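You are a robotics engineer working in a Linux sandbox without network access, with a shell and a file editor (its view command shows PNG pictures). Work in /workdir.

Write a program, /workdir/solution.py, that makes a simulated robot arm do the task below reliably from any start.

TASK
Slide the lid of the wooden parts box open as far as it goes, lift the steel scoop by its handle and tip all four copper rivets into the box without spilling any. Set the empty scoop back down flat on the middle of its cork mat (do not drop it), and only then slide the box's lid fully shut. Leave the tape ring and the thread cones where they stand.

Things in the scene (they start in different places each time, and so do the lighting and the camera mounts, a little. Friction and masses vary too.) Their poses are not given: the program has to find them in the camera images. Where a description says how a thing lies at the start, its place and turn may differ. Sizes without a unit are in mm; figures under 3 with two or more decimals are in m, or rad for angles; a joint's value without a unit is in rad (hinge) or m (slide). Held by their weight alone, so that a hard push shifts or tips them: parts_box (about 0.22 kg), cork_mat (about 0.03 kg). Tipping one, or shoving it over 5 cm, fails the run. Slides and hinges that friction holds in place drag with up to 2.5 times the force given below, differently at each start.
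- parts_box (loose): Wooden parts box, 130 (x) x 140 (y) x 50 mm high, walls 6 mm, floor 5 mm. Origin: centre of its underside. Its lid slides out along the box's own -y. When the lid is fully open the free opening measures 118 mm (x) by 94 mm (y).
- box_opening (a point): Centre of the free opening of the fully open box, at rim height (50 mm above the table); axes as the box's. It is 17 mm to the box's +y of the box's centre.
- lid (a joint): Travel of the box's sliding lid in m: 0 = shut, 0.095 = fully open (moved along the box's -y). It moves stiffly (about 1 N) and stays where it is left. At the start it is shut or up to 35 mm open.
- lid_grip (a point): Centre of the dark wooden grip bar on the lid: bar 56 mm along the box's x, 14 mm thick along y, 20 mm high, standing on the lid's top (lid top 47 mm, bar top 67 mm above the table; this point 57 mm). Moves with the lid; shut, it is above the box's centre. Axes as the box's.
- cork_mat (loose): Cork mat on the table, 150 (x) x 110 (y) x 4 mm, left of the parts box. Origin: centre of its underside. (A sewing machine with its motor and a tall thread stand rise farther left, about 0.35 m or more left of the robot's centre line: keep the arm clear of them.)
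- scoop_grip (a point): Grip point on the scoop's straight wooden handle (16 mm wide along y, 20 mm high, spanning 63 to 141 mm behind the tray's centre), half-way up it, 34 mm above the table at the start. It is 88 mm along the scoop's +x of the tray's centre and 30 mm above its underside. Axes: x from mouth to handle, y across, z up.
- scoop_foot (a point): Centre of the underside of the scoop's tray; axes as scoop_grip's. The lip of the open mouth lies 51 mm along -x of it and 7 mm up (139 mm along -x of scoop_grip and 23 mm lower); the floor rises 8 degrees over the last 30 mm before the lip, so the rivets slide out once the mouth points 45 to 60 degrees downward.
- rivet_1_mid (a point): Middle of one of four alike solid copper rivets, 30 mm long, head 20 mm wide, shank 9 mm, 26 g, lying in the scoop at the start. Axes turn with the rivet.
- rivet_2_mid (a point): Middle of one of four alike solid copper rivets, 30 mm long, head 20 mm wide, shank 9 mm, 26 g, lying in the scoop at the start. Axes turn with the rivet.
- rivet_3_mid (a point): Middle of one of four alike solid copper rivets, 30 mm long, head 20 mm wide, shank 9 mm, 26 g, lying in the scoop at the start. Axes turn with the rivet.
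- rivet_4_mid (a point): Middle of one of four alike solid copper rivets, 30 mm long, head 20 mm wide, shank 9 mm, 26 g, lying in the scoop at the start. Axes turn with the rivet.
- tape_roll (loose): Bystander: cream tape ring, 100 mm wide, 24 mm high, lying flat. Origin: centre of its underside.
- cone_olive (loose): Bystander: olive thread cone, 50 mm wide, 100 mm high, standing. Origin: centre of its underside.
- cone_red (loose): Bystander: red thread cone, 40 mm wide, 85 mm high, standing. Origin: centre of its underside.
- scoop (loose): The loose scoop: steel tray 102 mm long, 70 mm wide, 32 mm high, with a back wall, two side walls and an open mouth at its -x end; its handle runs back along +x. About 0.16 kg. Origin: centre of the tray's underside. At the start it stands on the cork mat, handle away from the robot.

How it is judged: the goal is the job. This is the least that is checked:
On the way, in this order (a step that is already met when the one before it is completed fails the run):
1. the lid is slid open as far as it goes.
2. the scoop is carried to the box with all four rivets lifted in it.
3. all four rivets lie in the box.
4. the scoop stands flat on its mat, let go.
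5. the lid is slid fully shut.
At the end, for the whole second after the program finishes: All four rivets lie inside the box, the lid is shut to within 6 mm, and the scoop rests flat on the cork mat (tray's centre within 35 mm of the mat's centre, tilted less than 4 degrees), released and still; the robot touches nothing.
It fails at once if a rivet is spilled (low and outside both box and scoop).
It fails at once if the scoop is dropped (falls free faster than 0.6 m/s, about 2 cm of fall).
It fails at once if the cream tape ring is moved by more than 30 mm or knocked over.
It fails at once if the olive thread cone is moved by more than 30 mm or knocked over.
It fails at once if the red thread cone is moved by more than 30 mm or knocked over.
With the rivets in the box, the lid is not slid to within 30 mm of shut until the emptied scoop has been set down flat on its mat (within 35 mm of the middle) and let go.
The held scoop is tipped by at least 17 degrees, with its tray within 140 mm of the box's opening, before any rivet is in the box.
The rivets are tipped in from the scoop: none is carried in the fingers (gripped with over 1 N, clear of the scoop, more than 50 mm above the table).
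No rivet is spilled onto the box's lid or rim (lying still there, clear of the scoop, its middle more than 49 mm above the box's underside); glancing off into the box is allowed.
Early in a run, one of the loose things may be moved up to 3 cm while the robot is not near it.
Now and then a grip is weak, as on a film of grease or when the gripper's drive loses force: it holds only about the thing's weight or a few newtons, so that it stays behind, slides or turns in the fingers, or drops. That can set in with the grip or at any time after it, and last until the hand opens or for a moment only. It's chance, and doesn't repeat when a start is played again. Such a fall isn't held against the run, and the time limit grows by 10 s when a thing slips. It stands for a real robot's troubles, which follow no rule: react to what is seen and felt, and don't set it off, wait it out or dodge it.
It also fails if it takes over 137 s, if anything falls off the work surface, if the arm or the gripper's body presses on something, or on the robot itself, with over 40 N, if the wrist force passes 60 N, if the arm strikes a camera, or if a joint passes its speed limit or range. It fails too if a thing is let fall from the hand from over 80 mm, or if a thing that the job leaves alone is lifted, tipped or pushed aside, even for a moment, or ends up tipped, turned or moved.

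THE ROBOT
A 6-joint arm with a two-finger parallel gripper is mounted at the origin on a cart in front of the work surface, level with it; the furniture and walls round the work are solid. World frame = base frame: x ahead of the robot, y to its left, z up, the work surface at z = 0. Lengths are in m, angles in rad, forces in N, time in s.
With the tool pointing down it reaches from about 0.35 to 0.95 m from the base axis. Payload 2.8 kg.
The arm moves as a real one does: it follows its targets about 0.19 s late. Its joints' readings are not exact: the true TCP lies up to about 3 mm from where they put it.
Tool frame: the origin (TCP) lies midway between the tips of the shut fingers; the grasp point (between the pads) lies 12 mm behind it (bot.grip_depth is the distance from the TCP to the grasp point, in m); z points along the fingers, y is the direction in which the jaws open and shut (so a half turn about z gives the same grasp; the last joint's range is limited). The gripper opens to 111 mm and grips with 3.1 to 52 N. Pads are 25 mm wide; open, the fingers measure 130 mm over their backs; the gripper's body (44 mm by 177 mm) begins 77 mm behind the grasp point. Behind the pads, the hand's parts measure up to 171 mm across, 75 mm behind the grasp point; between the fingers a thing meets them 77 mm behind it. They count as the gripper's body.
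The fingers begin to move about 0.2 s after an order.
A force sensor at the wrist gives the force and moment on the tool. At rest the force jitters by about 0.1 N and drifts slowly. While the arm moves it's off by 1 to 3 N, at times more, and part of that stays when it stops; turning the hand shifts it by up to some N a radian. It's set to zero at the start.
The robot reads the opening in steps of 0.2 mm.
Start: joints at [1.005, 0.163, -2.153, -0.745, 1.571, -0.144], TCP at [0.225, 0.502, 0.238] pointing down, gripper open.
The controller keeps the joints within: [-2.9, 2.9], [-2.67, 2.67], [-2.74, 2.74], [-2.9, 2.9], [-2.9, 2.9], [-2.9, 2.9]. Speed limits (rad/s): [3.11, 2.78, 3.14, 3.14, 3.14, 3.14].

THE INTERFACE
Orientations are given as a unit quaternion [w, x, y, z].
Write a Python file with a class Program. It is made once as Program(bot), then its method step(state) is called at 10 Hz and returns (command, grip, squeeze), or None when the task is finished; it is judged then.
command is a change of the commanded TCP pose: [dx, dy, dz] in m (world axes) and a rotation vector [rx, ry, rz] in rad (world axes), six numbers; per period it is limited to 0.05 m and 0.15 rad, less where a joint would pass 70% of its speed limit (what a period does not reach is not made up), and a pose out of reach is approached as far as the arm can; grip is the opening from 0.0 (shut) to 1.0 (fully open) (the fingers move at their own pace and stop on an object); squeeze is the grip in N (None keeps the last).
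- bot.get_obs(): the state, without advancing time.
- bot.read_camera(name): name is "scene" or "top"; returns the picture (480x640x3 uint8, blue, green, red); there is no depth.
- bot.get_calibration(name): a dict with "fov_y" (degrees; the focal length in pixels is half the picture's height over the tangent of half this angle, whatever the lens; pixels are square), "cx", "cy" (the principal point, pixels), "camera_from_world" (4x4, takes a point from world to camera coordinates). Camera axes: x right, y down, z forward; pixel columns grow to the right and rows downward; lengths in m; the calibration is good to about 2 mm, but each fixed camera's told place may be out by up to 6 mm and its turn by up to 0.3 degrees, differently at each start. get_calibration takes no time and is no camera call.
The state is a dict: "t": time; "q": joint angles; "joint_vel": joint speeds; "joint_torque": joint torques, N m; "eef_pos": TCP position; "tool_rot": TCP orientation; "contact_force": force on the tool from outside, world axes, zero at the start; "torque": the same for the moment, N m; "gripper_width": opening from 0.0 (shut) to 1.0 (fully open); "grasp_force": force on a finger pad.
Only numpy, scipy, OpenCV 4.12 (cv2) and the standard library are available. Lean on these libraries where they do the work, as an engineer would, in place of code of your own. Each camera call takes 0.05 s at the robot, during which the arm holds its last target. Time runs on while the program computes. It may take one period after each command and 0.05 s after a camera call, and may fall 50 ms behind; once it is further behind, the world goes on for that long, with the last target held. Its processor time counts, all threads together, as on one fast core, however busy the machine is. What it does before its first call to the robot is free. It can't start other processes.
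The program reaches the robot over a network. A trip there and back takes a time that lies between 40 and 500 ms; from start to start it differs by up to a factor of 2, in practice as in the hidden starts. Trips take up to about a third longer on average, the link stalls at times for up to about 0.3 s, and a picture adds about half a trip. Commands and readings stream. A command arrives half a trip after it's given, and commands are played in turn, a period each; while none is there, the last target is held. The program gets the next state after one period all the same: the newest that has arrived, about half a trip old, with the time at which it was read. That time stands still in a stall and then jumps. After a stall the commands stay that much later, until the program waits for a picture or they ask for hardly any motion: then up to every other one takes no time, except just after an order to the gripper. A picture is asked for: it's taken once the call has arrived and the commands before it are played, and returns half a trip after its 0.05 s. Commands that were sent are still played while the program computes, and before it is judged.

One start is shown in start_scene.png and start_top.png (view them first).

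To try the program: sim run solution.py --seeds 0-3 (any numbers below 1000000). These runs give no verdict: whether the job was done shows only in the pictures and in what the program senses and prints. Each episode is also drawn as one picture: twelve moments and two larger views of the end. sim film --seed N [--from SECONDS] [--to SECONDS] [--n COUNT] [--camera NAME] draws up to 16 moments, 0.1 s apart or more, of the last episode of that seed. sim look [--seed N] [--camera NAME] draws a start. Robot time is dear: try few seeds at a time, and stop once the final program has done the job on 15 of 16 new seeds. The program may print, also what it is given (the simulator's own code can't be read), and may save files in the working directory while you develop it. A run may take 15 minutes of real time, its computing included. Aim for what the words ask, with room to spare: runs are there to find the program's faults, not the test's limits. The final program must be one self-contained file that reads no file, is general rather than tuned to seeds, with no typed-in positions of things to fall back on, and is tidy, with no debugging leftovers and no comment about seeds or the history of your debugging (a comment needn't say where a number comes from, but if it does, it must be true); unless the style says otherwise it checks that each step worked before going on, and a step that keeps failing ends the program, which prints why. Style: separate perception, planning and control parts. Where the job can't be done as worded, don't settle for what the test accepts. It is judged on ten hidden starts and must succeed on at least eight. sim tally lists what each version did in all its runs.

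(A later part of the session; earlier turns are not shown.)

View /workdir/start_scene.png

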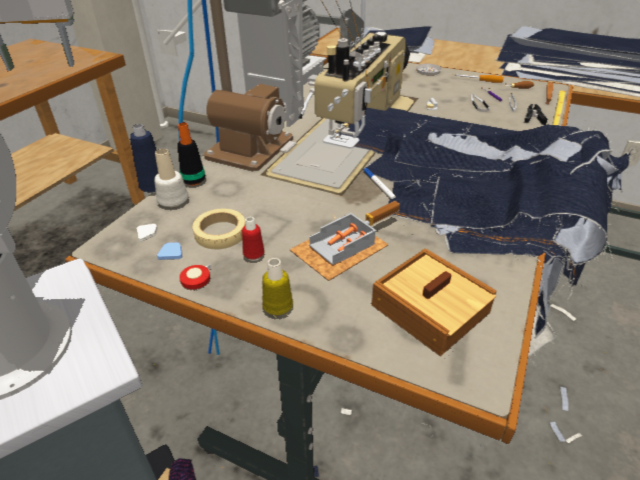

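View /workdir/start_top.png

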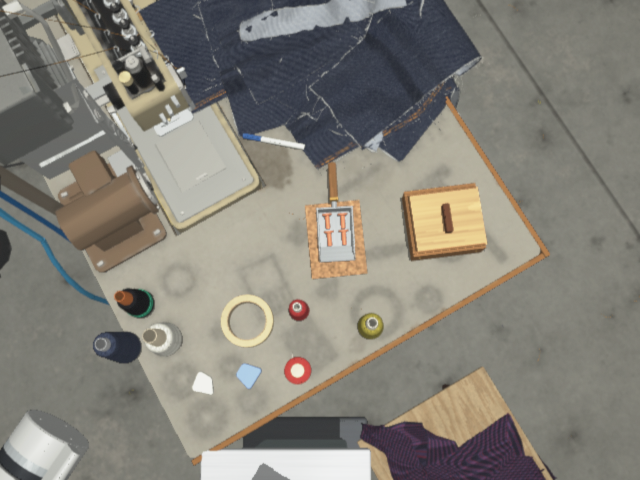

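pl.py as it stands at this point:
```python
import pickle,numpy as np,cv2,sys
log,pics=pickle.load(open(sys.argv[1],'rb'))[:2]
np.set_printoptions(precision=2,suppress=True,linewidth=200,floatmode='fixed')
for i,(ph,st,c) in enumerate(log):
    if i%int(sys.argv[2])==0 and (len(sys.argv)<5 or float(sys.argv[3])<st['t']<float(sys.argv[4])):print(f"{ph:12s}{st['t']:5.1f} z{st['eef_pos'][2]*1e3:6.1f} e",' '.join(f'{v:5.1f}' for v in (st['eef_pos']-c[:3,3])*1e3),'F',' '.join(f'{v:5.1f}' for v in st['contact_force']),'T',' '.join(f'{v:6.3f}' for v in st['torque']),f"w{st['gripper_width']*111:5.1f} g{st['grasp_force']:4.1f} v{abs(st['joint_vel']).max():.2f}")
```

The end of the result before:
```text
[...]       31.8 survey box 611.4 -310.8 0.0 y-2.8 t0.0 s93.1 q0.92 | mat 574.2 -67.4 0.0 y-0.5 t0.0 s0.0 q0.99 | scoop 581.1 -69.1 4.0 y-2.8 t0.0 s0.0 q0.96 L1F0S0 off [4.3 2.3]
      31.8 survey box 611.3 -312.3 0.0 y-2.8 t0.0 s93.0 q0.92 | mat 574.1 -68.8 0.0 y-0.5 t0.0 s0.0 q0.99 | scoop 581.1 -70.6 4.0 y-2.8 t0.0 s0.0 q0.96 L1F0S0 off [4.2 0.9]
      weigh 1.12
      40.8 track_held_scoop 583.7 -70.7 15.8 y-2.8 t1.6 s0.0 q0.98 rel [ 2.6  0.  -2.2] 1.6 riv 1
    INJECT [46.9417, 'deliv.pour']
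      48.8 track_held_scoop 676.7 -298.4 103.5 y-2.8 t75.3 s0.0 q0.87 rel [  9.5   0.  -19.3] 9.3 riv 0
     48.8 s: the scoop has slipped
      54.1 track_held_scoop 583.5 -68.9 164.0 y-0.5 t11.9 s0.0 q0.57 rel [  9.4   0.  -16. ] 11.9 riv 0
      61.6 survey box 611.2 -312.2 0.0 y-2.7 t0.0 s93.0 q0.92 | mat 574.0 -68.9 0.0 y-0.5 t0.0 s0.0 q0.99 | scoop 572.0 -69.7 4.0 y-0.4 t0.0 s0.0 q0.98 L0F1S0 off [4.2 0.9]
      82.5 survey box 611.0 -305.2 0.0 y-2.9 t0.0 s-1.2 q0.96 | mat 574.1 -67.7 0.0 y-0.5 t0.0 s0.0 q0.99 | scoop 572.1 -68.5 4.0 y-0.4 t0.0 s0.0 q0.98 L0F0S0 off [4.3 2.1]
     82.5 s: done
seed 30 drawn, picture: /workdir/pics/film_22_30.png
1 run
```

```bash
cd /workdir; python3 pl.py data/r72.396.pkl 1 43.8 47.5;echo;python3 pl.py data/r76.576.pkl 1 35.5 40; sim film --seed 5 --from 36 --to 40 --n 16 --camera scene; python3 -c "
import cv2,numpy as np
cv2.imwrite('m2.png',np.hstack([cv2.imread(f'pics/look_{i}.png')[60:420,120:560] for i in (29,30,31)]))"
```

View /workdir/m2.png

```text
lift.settl   43.9 z  33.0 e  -1.6   0.5  -5.5 F  -1.0   0.1  -2.2 T -0.098 -0.817  0.007 w 15.7 g50.0 v0.08
lift.settl   44.0 z  36.2 e  -1.6   0.4  -2.4 F  -0.2  -0.5  -3.0 T -0.098 -0.812  0.006 w 15.7 g50.0 v0.04
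lift.settl   44.1 z  37.5 e  -1.8   0.5  -1.1 F   0.3  -0.0  -3.1 T -0.101 -0.831  0.002 w 15.7 g50.0 v0.02
_weig.weigh  44.2 z  37.9 e  -1.5   0.4  -0.7 F  -0.3  -0.6  -3.2 T -0.088 -0.822  0.006 w 15.7 g50.0 v0.03
_weig.weigh  44.3 z  38.4 e  -0.6   0.3  -0.1 F  -0.1  -0.5  -3.3 T -0.098 -0.843  0.013 w 15.7 g50.0 v0.01
_weig.weigh  44.4 z  38.6 e  -0.3   0.4   0.1 F  -0.3  -0.3  -3.3 T -0.100 -0.814 -0.009 w 15.7 g50.0 v0.00
deliv.carry  44.4 z  38.7 e  -1.3   2.9   0.1 F  -0.3  -0.5  -3.0 T -0.109 -0.825  0.015 w 15.7 g50.0 v0.00
deliv.carry  45.2 z  38.9 e  -3.1   7.9   0.3 F  -0.3  -0.4  -3.1 T -0.094 -0.828 -0.013 w 15.7 g50.0 v0.00
deliv.carry  45.3 z  39.3 e  -6.2  15.5   0.7 F  -0.2  -0.6  -3.0 T -0.090 -0.809  0.003 w 15.7 g50.0 v0.01
deliv.carry  45.4 z  39.7 e -10.3  25.6   1.1 F  -0.5  -0.2  -1.5 T -0.072 -0.464  0.000 w 15.9 g39.8 v0.00
deliv.recov  45.5 z  39.8 e -10.3  25.6   1.2 F   0.8  -0.2  -1.7 T -0.103 -0.636 -0.016 w 15.9 g36.0 v0.00
deliv.recov  45.6 z  40.0 e -10.0  25.2   1.4 F  -0.8   0.6  -1.4 T -0.060 -0.502 -0.020 w 15.9 g35.3 v0.02
deliv.recov  45.7 z  41.0 e  -8.8  23.3   2.5 F  -0.2   0.2  -1.7 T -0.037 -0.515 -0.046 w 15.9 g35.3 v0.05
deliv.recov  45.8 z  42.5 e  -6.8  20.6   4.8 F  -0.1  -0.0  -1.9 T -0.043 -0.542 -0.051 w 15.9 g35.3 v0.08
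deliv.recov  45.9 z  44.0 e  -4.2  16.1   8.3 F  -1.0   1.0  -1.8 T -0.052 -0.541 -0.044 w 15.9 g35.3 v0.10
deliv.recov  46.0 z  42.4 e  -0.4   5.5   9.4 F   0.3  -0.7  -2.0 T -0.006 -0.466 -0.096 w 15.9 g35.3 v0.09
deliv.recov  46.1 z  39.7 e  -0.1   1.4   9.5 F  -0.1  -0.2  -1.3 T -0.031 -0.473 -0.079 w 15.9 g35.3 v0.04
deliv.recov  46.2 z  39.0 e  -0.2   0.7  11.6 F  -0.7   0.4  -1.2 T  0.008 -0.439 -0.091 w 15.9 g35.3 v0.02
deliv.recov  46.3 z  39.1 e  -0.0   0.6  13.6 F  -0.9   0.5  -1.3 T -0.050 -0.511 -0.043 w 15.9 g 6.0 v0.01
deliv.recov  46.4 z  39.2 e   0.1   0.4  14.6 F  -0.5   0.2  -1.4 T -0.087 -0.560 -0.018 w 15.9 g 6.0 v0.00
recov.settl  46.5 z  38.0 e  -0.3   0.5  13.5 F  -0.1   0.2  -0.1 T -0.074 -0.406  0.006 w 15.9 g 6.0 v0.03
recov.settl  46.6 z  35.5 e  -1.3   0.6  11.0 F  -0.3  -0.1  -0.1 T -0.067 -0.364  0.000 w 15.9 g 6.0 v0.05
recov.settl  46.7 z  33.6 e  -0.5   0.5   9.0 F  -1.3  -0.6  -0.3 T -0.059 -0.265 -0.001 w 15.9 g 6.0 v0.08
recov.settl  46.8 z  32.2 e   0.0   0.4   7.7 F  -0.4  -0.1  -0.6 T -0.062 -0.265 -0.003 w 15.9 g 6.0 v0.07
recov.settl  46.9 z  29.3 e   1.5   0.2   4.7 F   0.4  -0.2   3.7 T  0.103  0.001 -0.107 w 15.9 g 6.0 v0.07
recov.settl  47.0 z  27.7 e   2.4   0.1   3.1 F   1.8  -0.2   5.0 T  0.065 -0.102 -0.090 w 15.9 g 6.0 v0.03
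recov.settl  47.1 z  27.2 e   2.6  -0.0   2.6 F   1.3  -0.5   5.1 T -0.004 -0.020 -0.041 w 15.9 g 6.0 v0.01
recov.settl  47.2 z  26.9 e   2.6  -0.0   2.4 F   1.6  -0.2   4.9 T -0.011 -0.026 -0.035 w 15.9 g 6.0 v0.01
recov.settl  47.3 z  26.7 e   2.6  -0.0   2.2 F   2.1  -0.5   5.5 T -0.037 -0.017 -0.008 w 15.9 g 6.0 v0.01
recov.settl  47.4 z  26.4 e   2.1   0.0   1.8 F   1.3  -0.8   5.1 T -0.055 -0.040  0.033 w 15.9 g 6.0 v0.00

deliv.carry  35.8 z  39.1 e  -3.6   7.8   0.5 F   0.5  -0.3  -3.2 T -0.229 -0.884 -0.016 w 15.7 g50.0 v0.01
deliv.carry  35.8 z  39.3 e  -7.3  15.1   0.7 F   0.4  -0.4  -3.1 T -0.233 -0.875 -0.003 w 15.7 g50.0 v0.01
deliv.carry  36.0 z  39.8 e -12.1  24.9   1.2 F   0.6  -0.5  -3.1 T -0.243 -0.894 -0.025 w 15.7 g50.0 v0.00
deliv.carry  36.1 z  39.7 e -18.4  37.1   0.9 F   0.5  -0.2  -3.0 T -0.230 -0.884 -0.020 w 15.7 g50.0 v0.00
deliv.carry  36.2 z  40.2 e -23.3  47.4  -0.9 F   0.2   0.1  -3.0 T -0.223 -0.907 -0.025 w 15.7 g50.0 v0.04
deliv.carry  36.3 z  42.1 e -25.9  53.9  -3.9 F   0.3   0.1  -3.3 T -0.208 -0.873 -0.039 w 15.7 g50.0 v0.09
deliv.carry  36.4 z  43.8 e -27.3  58.3  -9.4 F   0.6  -1.1  -2.8 T -0.221 -0.859 -0.010 w 15.7 g50.0 v0.12
deliv.carry  36.5 z  43.2 e -26.7  56.4 -19.5 F   0.5  -0.2  -2.7 T -0.199 -0.876 -0.029 w 15.7 g50.0 v0.18
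deliv.carry  36.5 z  42.3 e -28.9  60.0 -29.6 F   0.6   0.2  -1.9 T -0.212 -0.866 -0.031 w 15.7 g50.0 v0.20
deliv.carry  36.6 z  40.6 e -28.8  57.9 -38.3 F  -0.7  -0.3  -1.2 T -0.083 -0.555 -0.088 w 15.9 g 3.1 v0.25
deliv.recov  36.8 z  42.1 e -21.0  41.2 -39.0 F  -0.2  -1.2  -2.0 T -0.121 -0.635 -0.033 w 15.9 g 3.1 v0.25
deliv.recov  36.9 z  47.0 e -14.9  29.3 -35.5 F  -0.4  -0.6  -2.5 T -0.104 -0.636 -0.008 w 15.9 g 3.1 v0.24
deliv.recov  37.0 z  52.4 e  -9.6  19.0 -29.1 F   0.6   0.5  -1.9 T -0.096 -0.642 -0.057 w 15.9 g 3.1 v0.26
deliv.recov  37.1 z  58.7 e  -4.5   7.9 -17.4 F   1.5   0.4  -2.5 T -0.064 -0.622 -0.063 w 15.9 g 3.1 v0.27
deliv.recov  37.2 z  66.8 e   0.8  -3.2  -2.6 F  -0.1  -0.6  -2.0 T -0.107 -0.623 -0.027 w 15.9 g 3.1 v0.25
deliv.recov  37.2 z  67.5 e   2.7  -6.7   5.0 F   0.0  -0.3  -1.0 T -0.095 -0.620 -0.017 w 15.9 g 3.1 v0.23
deliv.recov  37.2 z  67.5 e   4.2  -9.7  11.8 F   0.0  -0.3  -1.0 T -0.095 -0.620 -0.017 w 15.9 g 3.1 v0.23
deliv.recov  37.5 z  82.7 e  10.7 -19.6  33.8 F   0.9  -0.9  -1.3 T -0.151 -0.586  0.035 w 15.9 g 3.1 v0.04
deliv.recov  37.6 z  84.5 e  13.2 -23.5  41.3 F   0.8  -0.8  -1.5 T -0.162 -0.590  0.008 w 15.9 g 3.1 v0.03
deliv.recov  37.7 z  84.0 e  13.2 -26.0  44.2 F   0.9  -0.6   0.5 T -0.140 -0.498 -0.002 w 15.9 g 3.1 v0.08
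deliv.recov  37.8 z  81.4 e  11.3 -26.2  42.9 F  -0.2  -0.6  -0.0 T -0.131 -0.417  0.029 w 15.9 g 3.1 v0.12
deliv.recov  37.9 z  77.0 e  10.7 -21.2  39.4 F   0.6  -0.7  -0.3 T -0.145 -0.435  0.036 w 15.9 g 3.1 v0.18
deliv.recov  38.0 z  71.5 e  10.1 -17.1  35.8 F   1.8   0.3   1.0 T -0.154 -0.484  0.048 w 15.9 g 3.1 v0.18
deliv.recov  38.1 z  64.3 e   8.3 -14.0  31.4 F   1.0   1.0  -1.5 T -0.120 -0.508  0.029 w 15.9 g 3.1 v0.18
deliv.recov  38.2 z  54.5 e   5.5 -10.1  24.4 F   0.8  -0.7  -1.7 T -0.125 -0.480  0.045 w 15.9 g 3.1 v0.17
deliv.recov  38.3 z  48.4 e   3.7  -7.2  21.0 F   1.3  -1.6  -0.6 T -0.134 -0.490  0.057 w 15.9 g 3.1 v0.15
deliv.recov  38.4 z  43.0 e   1.9  -3.6  17.5 F   1.3  -0.9  -1.3 T -0.117 -0.479  0.046 w 16.1 g 3.1 v0.11
deliv.recov  38.5 z  40.6 e   0.9  -1.2  16.0 F   1.0  -1.2  -0.8 T -0.161 -0.459  0.042 w 15.9 g 3.1 v0.06
recov.settl  38.6 z  39.5 e   0.8  -0.1  14.9 F   0.7  -1.3  -0.1 T -0.185 -0.437  0.074 w 15.9 g 3.1 v0.04
recov.settl  38.7 z  37.8 e   0.8   0.1  13.2 F   0.9  -1.1  -0.0 T -0.147 -0.442  0.046 w 15.9 g 3.1 v0.04
recov.settl  38.8 z  35.0 e   0.6   0.2  10.4 F   0.7  -0.7   0.4 T -0.145 -0.454  0.011 w 15.9 g 3.1 v0.05
recov.settl  38.9 z  32.2 e   0.3   0.3   7.6 F   1.2  -0.6  -0.6 T -0.133 -0.468  0.004 w 15.9 g 3.1 v0.05
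recov.settl  39.0 z  29.3 e   0.2   0.3   4.7 F   1.0  -0.2  -0.3 T -0.133 -0.477 -0.013 w 15.9 g 3.1 v0.05
recov.settl  39.1 z  27.2 e   0.4   0.3   2.6 F   1.6  -1.3   2.5 T -0.159 -0.279  0.049 w 15.9 g 3.1 v0.04
work_.relea  39.2 z  26.2 e   0.6   0.2   1.6 F   1.7  -0.8   2.7 T -0.117 -0.286  0.028 w 15.9 g 3.1 v0.02
work_.relea  39.3 z  25.6 e   0.5   0.2   1.1 F   1.9  -1.4   2.7 T -0.103 -0.283  0.021 w 15.9 g 3.1 v0.01
work_.relea  39.4 z  25.6 e   0.5   0.3   1.0 F   1.9  -1.0   2.4 T -0.095 -0.294  0.034 w 15.9 g 3.1 v0.00
work_.relea  39.5 z  25.5 e   0.5   0.3   0.9 F   2.0  -1.0   2.8 T -0.099 -0.282  0.022 w 15.9 g 3.1 v0.00
work_.relea  39.6 z  25.4 e   0.4   0.3   0.8 F   2.0  -1.1   3.2 T -0.108 -0.268  0.041 w 15.9 g 6.0 v0.00
work_.relea  39.7 z  25.3 e   0.4   0.3   0.7 F   2.4  -1.0   3.4 T -0.099 -0.211  0.063 w 15.9 g 6.0 v0.00
work_.relea  39.8 z  25.3 e   0.3   0.3   0.7 F  -0.2  -0.2  -0.2 T -0.082 -0.394 -0.013 w 16.8 g 0.0 v0.01
work_.relea  39.9 z  24.8 e  -0.2   0.4   0.2 F   0.5  -0.1  -0.1 T -0.100 -0.394 -0.019 w 26.3 g 0.0 v0.00
work_.relea  40.0 z  24.6 e  -0.3   0.4   0.0 F   0.6  -0.5   0.3 T -0.106 -0.410  0.018 w 38.5 g 0.0 v0.00
picture: /workdir/pics/part_0_5.png
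```

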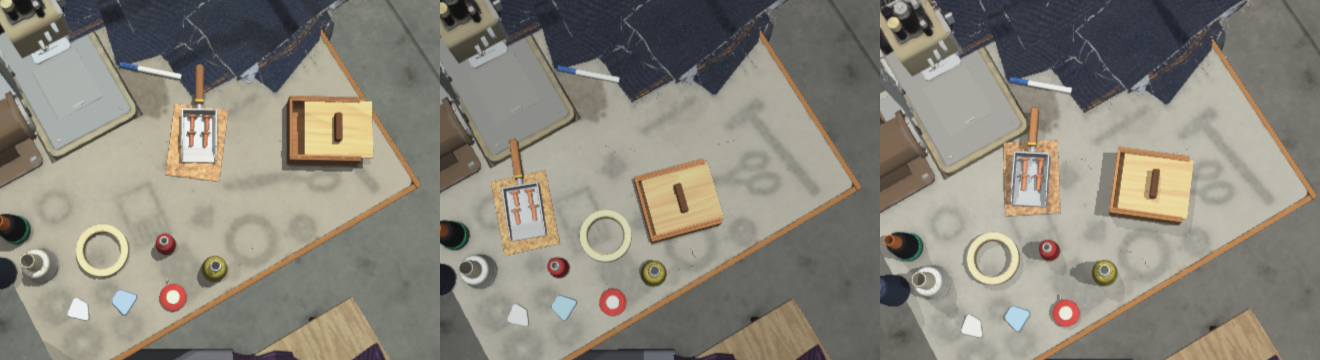

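View /workdir/pics/part_0_5.png

```bash
cd /workdir; cat > gf.py <<'E'
import pickle,glob,numpy as np,sys,os
for f in sorted(glob.glob('data/r*.pkl'),key=os.path.getmtime)[-int(sys.argv[1]):]:
    log,_=pickle.load(open(f,'rb'));out=[];t0=None
    for ph,st,c in log:
        if st['grasp_force']>1 and t0 is None:t0=st['t'];g=[]
        if t0 is not None:
            if st['gripper_width']*111<17 and st['grasp_force']>0:
                v=round(st['grasp_force'])
                if not g or abs(v-g[-1][1])>max(1,.1*v):g.append((round(st['t']-t0,1),v))
            elif st['grasp_force']==0:
                if g:out.append(f"[{t0:.0f}s "+' '.join(f'{a}:{b}' for a,b in g)+']')
                t0=None
    print(f,*out)
E
sim run dev.py --seeds 100-105 > o.txt; grep -vE "track_|peaks|printed|drawn" o.txt | cut -c1-175; python3 gf.py 15
```

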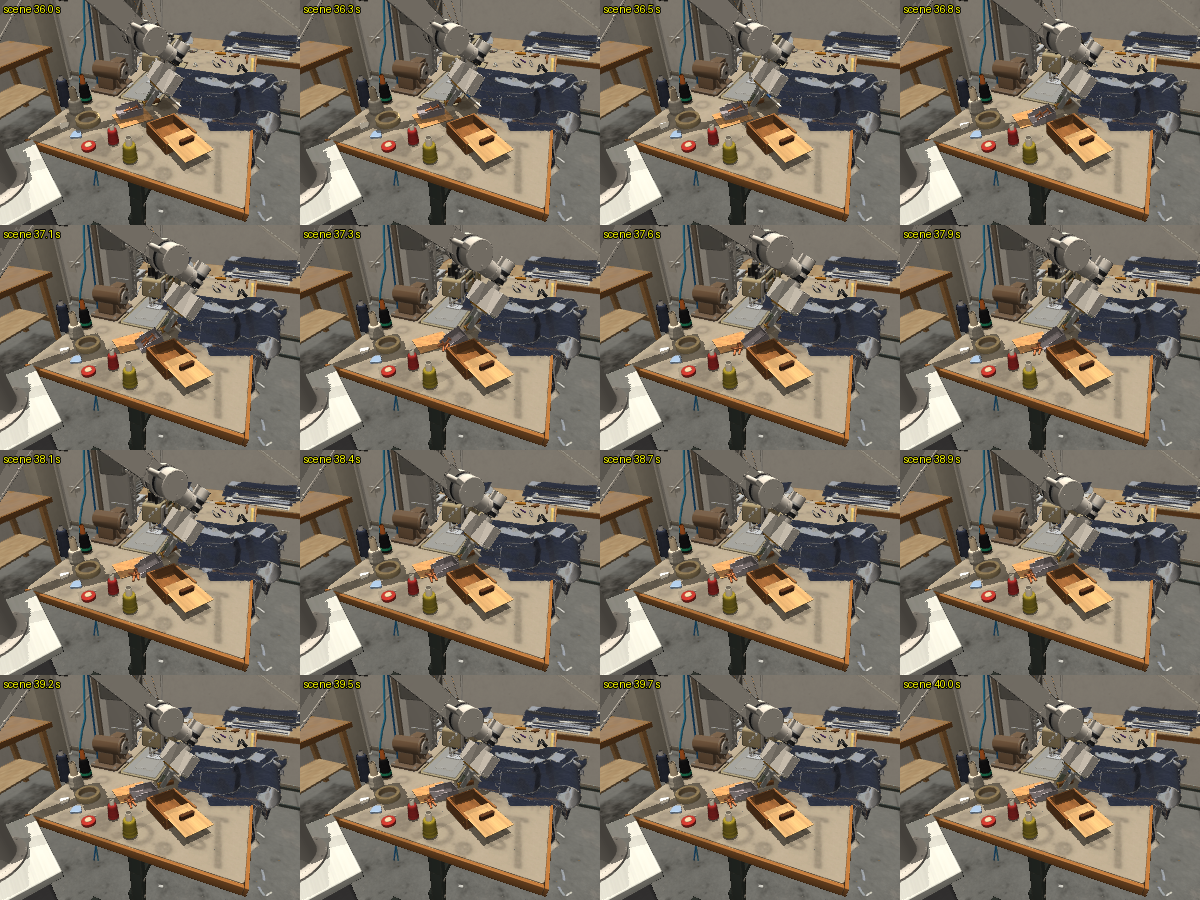

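```text
seed 100: ran (7.84 s, 0.67 s of it while the program computed)
    tag 53.797
      0.0 s: stopped: the box is not seen clearly
seed 101: ran (82.17 s, 1.62 s of it while the program computed)
    tag 106.048
      3.6 survey box 586.4 -269.6 0.0 y2.8 t0.0 s32.7 q0.98 | mat 527.5 17.4 0.0 y-2.1 t0.0 s0.0 q1.00 | scoop 536.1 13.0 4.0 y0.5 t0.0 s0.0 q0.99 L1F0S0 off [-0.9  2.3]
      6.7 s: something seems to have been moved
      9.6 survey box 562.5 -267.9 0.0 y2.8 t0.0 s32.6 q0.97 | mat 527.5 17.4 0.0 y-2.1 t0.0 s0.0 q1.00 | scoop 536.1 13.0 4.0 y0.5 t0.0 s0.0 q0.99 L1F0S0 off [-0.9  2.3]
      28.9 survey box 561.0 -267.2 0.0 y2.5 t0.0 s93.8 q0.93 | mat 527.7 14.7 0.0 y-2.1 t0.0 s0.0 q1.00 | scoop 536.3 10.3 4.0 y0.5 t0.0 s0.0 q0.99 L1F0S0 off [-0.8 -0.4]
      28.9 survey box 561.0 -267.4 0.0 y2.5 t0.0 s93.8 q0.92 | mat 527.7 14.5 0.0 y-2.1 t0.0 s0.0 q1.00 | scoop 536.3 10.1 4.0 y0.5 t0.0 s0.0 q0.99 L1F0S0 off [-0.8 -0.6]
      weigh 0.9
      weigh 0.76
      59.1 survey box 560.8 -267.6 0.0 y2.6 t0.0 s93.7 q0.92 | mat 527.7 14.5 0.0 y-2.1 t0.0 s0.0 q1.00 | scoop 528.5 16.3 4.0 y-1.9 t0.0 s0.0 q0.99 L0F1S0 off [-0.8 -0.6]
      79.9 survey box 560.1 -262.3 0.0 y2.3 t0.0 s-0.6 q1.00 | mat 527.7 14.4 0.0 y-2.1 t0.0 s0.0 q1.00 | scoop 528.5 16.2 4.0 y-1.9 t0.0 s0.0 q0.99 L0F0S0 off [-0.8 -0.7]
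     79.9 s: done
seed 102: ran (136.03 s, 2.56 s of it while the program computed)
    tag 48.155
      4.0 survey box 466.9 -251.9 0.0 y13.8 t0.0 s28.1 q0.86 | mat 514.8 20.4 0.0 y-4.2 t0.0 s0.0 q1.00 | scoop 515.6 28.1 4.0 y-4.9 t0.0 s0.0 q0.98 L1F0S0 off [-4.1 -1.8]
     13.3 s: the box moves with its lid
      17.3 survey box 469.4 -262.5 0.0 y14.0 t0.0 s32.5 q0.87 | mat 515.0 19.4 0.0 y-4.2 t0.0 s0.0 q1.00 | scoop 515.8 27.1 4.0 y-4.9 t0.0 s0.0 q0.97 L1F0S0 off [-3.9 -2.8]
     17.3 s: not yet: the lid does not open fully
      38.2 survey box 467.9 -264.1 0.0 y14.2 t0.0 s93.8 q0.87 | mat 515.0 19.7 0.0 y-4.2 t0.0 s0.0 q1.00 | scoop 515.8 27.4 4.0 y-4.9 t0.0 s0.0 q0.98 L1F0S0 off [-4.  -2.5]
      38.2 survey box 468.1 -264.8 0.0 y14.2 t0.0 s93.8 q0.88 | mat 515.1 19.0 0.0 y-4.2 t0.0 s0.0 q1.00 | scoop 515.9 26.7 4.0 y-4.9 t0.0 s0.0 q0.97 L1F0S0 off [-3.8 -3.2]
      weigh 1.17
      weigh 1.19
      69.6 survey box 467.9 -264.8 0.0 y14.3 t0.0 s93.8 q0.88 | mat 515.1 19.0 0.0 y-4.2 t0.0 s0.0 q0.99 | scoop 515.3 22.9 4.0 y-3.8 t0.0 s0.0 q0.98 L0F1S0 off [-3.8 -3.2]
     79.4 s: the box moves with its lid
      83.7 survey box 457.5 -240.5 0.0 y14.1 t0.0 s93.8 q0.87 | mat 514.9 19.8 0.0 y-4.2 t0.0 s0.0 q0.99 | scoop 515.1 23.7 4.0 y-3.8 t0.0 s0.0 q0.98 L0F1S0 off [-4.  -2.4]
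     83.7 s: not yet: the lid does not shut
     93.7 s: the box moves with its lid
      97.8 survey box 447.3 -216.1 0.0 y14.0 t0.0 s94.1 q0.86 | mat 515.0 19.7 0.0 y-4.2 t0.0 s0.0 q0.99 | scoop 515.1 23.6 4.0 y-3.8 t0.0 s0.0 q0.98 L0F1S0 off [-4.  -2.5]
     97.8 s: not yet: the lid does not shut
    107.8 s: the box moves with its lid
      111.9 survey box 441.0 -205.9 0.0 y13.8 t0.0 s79.3 q0.83 | mat 515.0 19.8 0.0 y-4.2 t0.0 s0.0 q0.99 | scoop 515.1 23.7 4.0 y-3.8 t0.0 s0.0 q0.98 L0F1S0 off [-4.  -2.4]
    111.9 s: not yet: the lid does not shut
      133.5 survey box 436.0 -191.1 0.0 y13.8 t0.0 s-0.4 q0.85 | mat 515.0 19.6 0.0 y-4.2 t0.0 s0.0 q0.99 | scoop 515.1 23.5 4.0 y-3.8 t0.0 s0.0 q0.98 L0F0S0 off [-3.9 -2.6]
    133.5 s: done
seed 103: ran (73.33 s, 1.4 s of it while the program computed)
    tag 87.472
      3.3 survey box 519.0 -267.0 0.0 y3.1 t0.0 s17.2 q0.99 | mat 564.5 -68.2 0.0 y9.3 t0.0 s0.0 q1.00 | scoop 561.7 -60.9 4.0 y14.1 t0.0 s0.0 q0.98 L1F0S0 off [-2.5 -8.1]
      22.8 survey box 518.0 -266.6 0.0 y2.3 t0.0 s93.0 q0.95 | mat 564.7 -71.9 0.0 y9.3 t0.0 s0.0 q1.00 | scoop 561.9 -64.7 4.0 y14.1 t0.0 s0.0 q0.98 L1F0S0 off [ -2.3 -11.8]
      22.8 survey box 518.0 -267.0 0.0 y2.2 t0.0 s93.0 q0.95 | mat 564.7 -72.3 0.0 y9.3 t0.0 s0.0 q1.00 | scoop 562.0 -65.1 4.0 y14.1 t0.0 s0.0 q0.98 L1F0S0 off [ -2.3 -12.2]
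      weigh 1.15
      weigh 1.19
      51.1 survey box 517.7 -267.0 0.0 y2.4 t0.0 s92.9 q0.94 | mat 564.7 -72.3 0.0 y9.3 t0.0 s0.0 q1.00 | scoop 567.8 -70.9 4.0 y9.3 t0.0 s0.0 q0.98 L0F1S0 off [ -2.3 -12.2]
      71.1 survey box 516.6 -260.3 0.0 y2.2 t0.0 s-1.0 q0.99 | mat 564.7 -71.4 0.0 y9.3 t0.0 s0.0 q1.00 | scoop 567.8 -69.9 4.0 y9.3 t0.0 s0.0 q0.99 L0F0S0 off [ -2.3 -11.3]
     71.1 s: done
seed 104: ran (80.71 s, 1.68 s of it while the program computed)
    tag 68.576
      3.4 survey box 552.8 -214.2 0.0 y-12.8 t0.0 s24.4 q0.99 | mat 513.5 33.5 0.0 y-0.8 t0.0 s0.0 q1.00 | scoop 515.8 39.0 4.0 y-0.0 t0.0 s0.0 q0.99 L1F0S0 off [ 2.3 -1.3]
      6.2 s: something seems to have been moved
      8.8 survey box 531.8 -228.5 0.0 y-12.9 t0.0 s24.3 q0.99 | mat 513.5 33.5 0.0 y-0.8 t0.0 s0.0 q1.00 | scoop 515.8 39.0 4.0 y-0.0 t0.0 s0.0 q0.99 L1F0S0 off [ 2.3 -1.3]
      28.1 survey box 529.4 -229.2 0.0 y-13.0 t0.0 s94.4 q0.98 | mat 513.3 32.8 0.0 y-0.8 t0.0 s0.0 q1.00 | scoop 515.6 38.3 4.0 y-0.0 t0.0 s0.0 q0.99 L1F0S0 off [ 2.2 -2.1]
      28.1 survey box 529.2 -230.3 0.0 y-13.0 t0.0 s94.4 q0.97 | mat 513.1 31.7 0.0 y-0.8 t0.0 s0.0 q1.00 | scoop 515.4 37.2 4.0 y-0.0 t0.0 s0.0 q0.99 L1F0S0 off [ 1.9 -3.1]
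      weigh 1.03
      weigh 0.98
      58.0 survey box 528.5 -230.2 0.0 y-12.8 t0.0 s94.4 q0.97 | mat 513.1 31.7 0.0 y-0.8 t0.0 s0.0 q1.00 | scoop 513.6 32.1 4.0 y-0.5 t0.0 s0.0 q0.98 L0F1S0 off [ 1.9 -3.1]
      78.4 survey box 530.1 -225.5 0.0 y-12.7 t0.0 s0.0 q0.99 | mat 513.2 32.0 0.0 y-0.8 t0.0 s0.0 q1.00 | scoop 513.7 32.4 4.0 y-0.5 t0.0 s0.0 q0.98 L0F0S0 off [ 2.  -2.8]
     78.4 s: done
seed 105: ran (78.04 s, 1.41 s of it while the program computed)
    tag 45.477
      3.6 survey box 541.5 -214.3 0.0 y-0.1 t0.0 s12.2 q1.00 | mat 516.2 -47.4 0.0 y2.2 t0.0 s0.0 q1.00 | scoop 517.7 -51.2 4.0 y5.4 t0.0 s0.0 q0.99 L1F0S0 off [-1.4 -2.3]
      25.8 survey box 540.7 -215.8 0.0 y-0.0 t0.0 s93.9 q1.00 | mat 516.2 -55.9 0.0 y2.2 t0.0 s0.0 q1.00 | scoop 517.8 -59.7 4.0 y5.4 t0.0 s0.0 q0.99 L1F0S0 off [ -1.4 -10.8]
      25.8 survey box 540.7 -215.3 0.0 y-0.0 t0.0 s93.9 q1.00 | mat 516.2 -55.4 0.0 y2.2 t0.0 s0.0 q1.00 | scoop 517.8 -59.2 4.0 y5.4 t0.0 s0.0 q0.99 L1F0S0 off [ -1.4 -10.2]
      weigh 1.02
      weigh 0.97
      54.9 survey box 540.7 -215.3 0.0 y-0.0 t0.0 s93.8 q1.00 | mat 516.2 -55.4 0.0 y2.2 t0.0 s0.0 q1.00 | scoop 518.6 -54.9 4.0 y2.2 t0.0 s0.0 q0.99 L0F1S0 off [ -1.4 -10.2]
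      75.7 survey box 540.7 -208.6 0.0 y-0.4 t0.0 s-0.7 q1.00 | mat 516.2 -53.4 0.0 y2.2 t0.0 s0.0 q1.00 | scoop 518.5 -52.9 4.0 y2.2 t0.0 s0.0 q0.99 L0F0S0 off [-1.4 -8.2]
     75.7 s: done
6 run
data/r67.862.pkl [13s 0.0:5] [31s 0.0:50] [59s 0.0:5] [78s 0.0:7]
data/r72.549.pkl [14s 0.0:5 0.9:7] [35s 0.0:50] [63s 0.0:5 3.5:7 10.8:1]
data/r78.839.pkl [16s 0.0:5 1.5:7 6.6:0] [40s 0.0:50] [70s 0.0:5 4.3:7]
data/r77.076.pkl [16s 0.0:5 1.3:7] [39s 0.0:50] [70s 0.0:5 3.9:7 11.8:1]
data/r76.062.pkl [14s 0.0:5 1.2:7] [36s 0.0:49] [66s 0.0:5 3.7:7] [86s 0.0:5 1.2:9] [98s 0.0:5 1.2:11] [110s 0.0:5 1.2:13]
data/r72.396.pkl [10s 0.0:5 1.3:7] [30s 0.0:50 0.6:3 3.6:6] [43s 0.0:50 2.6:40 2.7:36 3.5:6] [57s 0.0:50] [86s 0.0:5 3.8:7]
data/r76.576.pkl [15s 0.0:5 1.1:7 3.2:0] [33s 0.0:50 3.3:3 6.2:6]
data/r89.525.pkl [16s 0.0:5 1.2:7] [39s 0.0:50 7.4:3 24.3:6] [72s 0.0:5 3.9:7]
data/r90.851.pkl [16s 0.0:5 1.3:7] [39s 0.0:50 8.5:3 8.9:50 18.8:6] [68s 0.0:5 3.8:7]
data/r53.797.pkl
data/r87.472.pkl [9s 0.0:5 1.1:7] [29s 0.0:50] [57s 0.0:5 3.6:7]
data/r106.048.pkl [16s 0.0:5 1.2:7] [36s 0.0:50] [66s 0.0:5 3.9:7]
data/r68.576.pkl [15s 0.0:5 1.2:7 3.7:0] [35s 0.0:50] [64s 0.0:5 3.8:7]
data/r48.155.pkl [11s 0.0:5 1.5:7] [24s 0.0:5 1.5:9] [46s 0.0:50] [77s 0.0:5] [91s 0.0:5] [105s 0.0:5 4.5:0] [119s 0.0:5 4.3:13]
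data/r45.477.pkl [10s 0.0:5 1.3:7] [33s 0.0:50 0.2:41 1.1:50] [62s 0.0:5 3.9:7]
```

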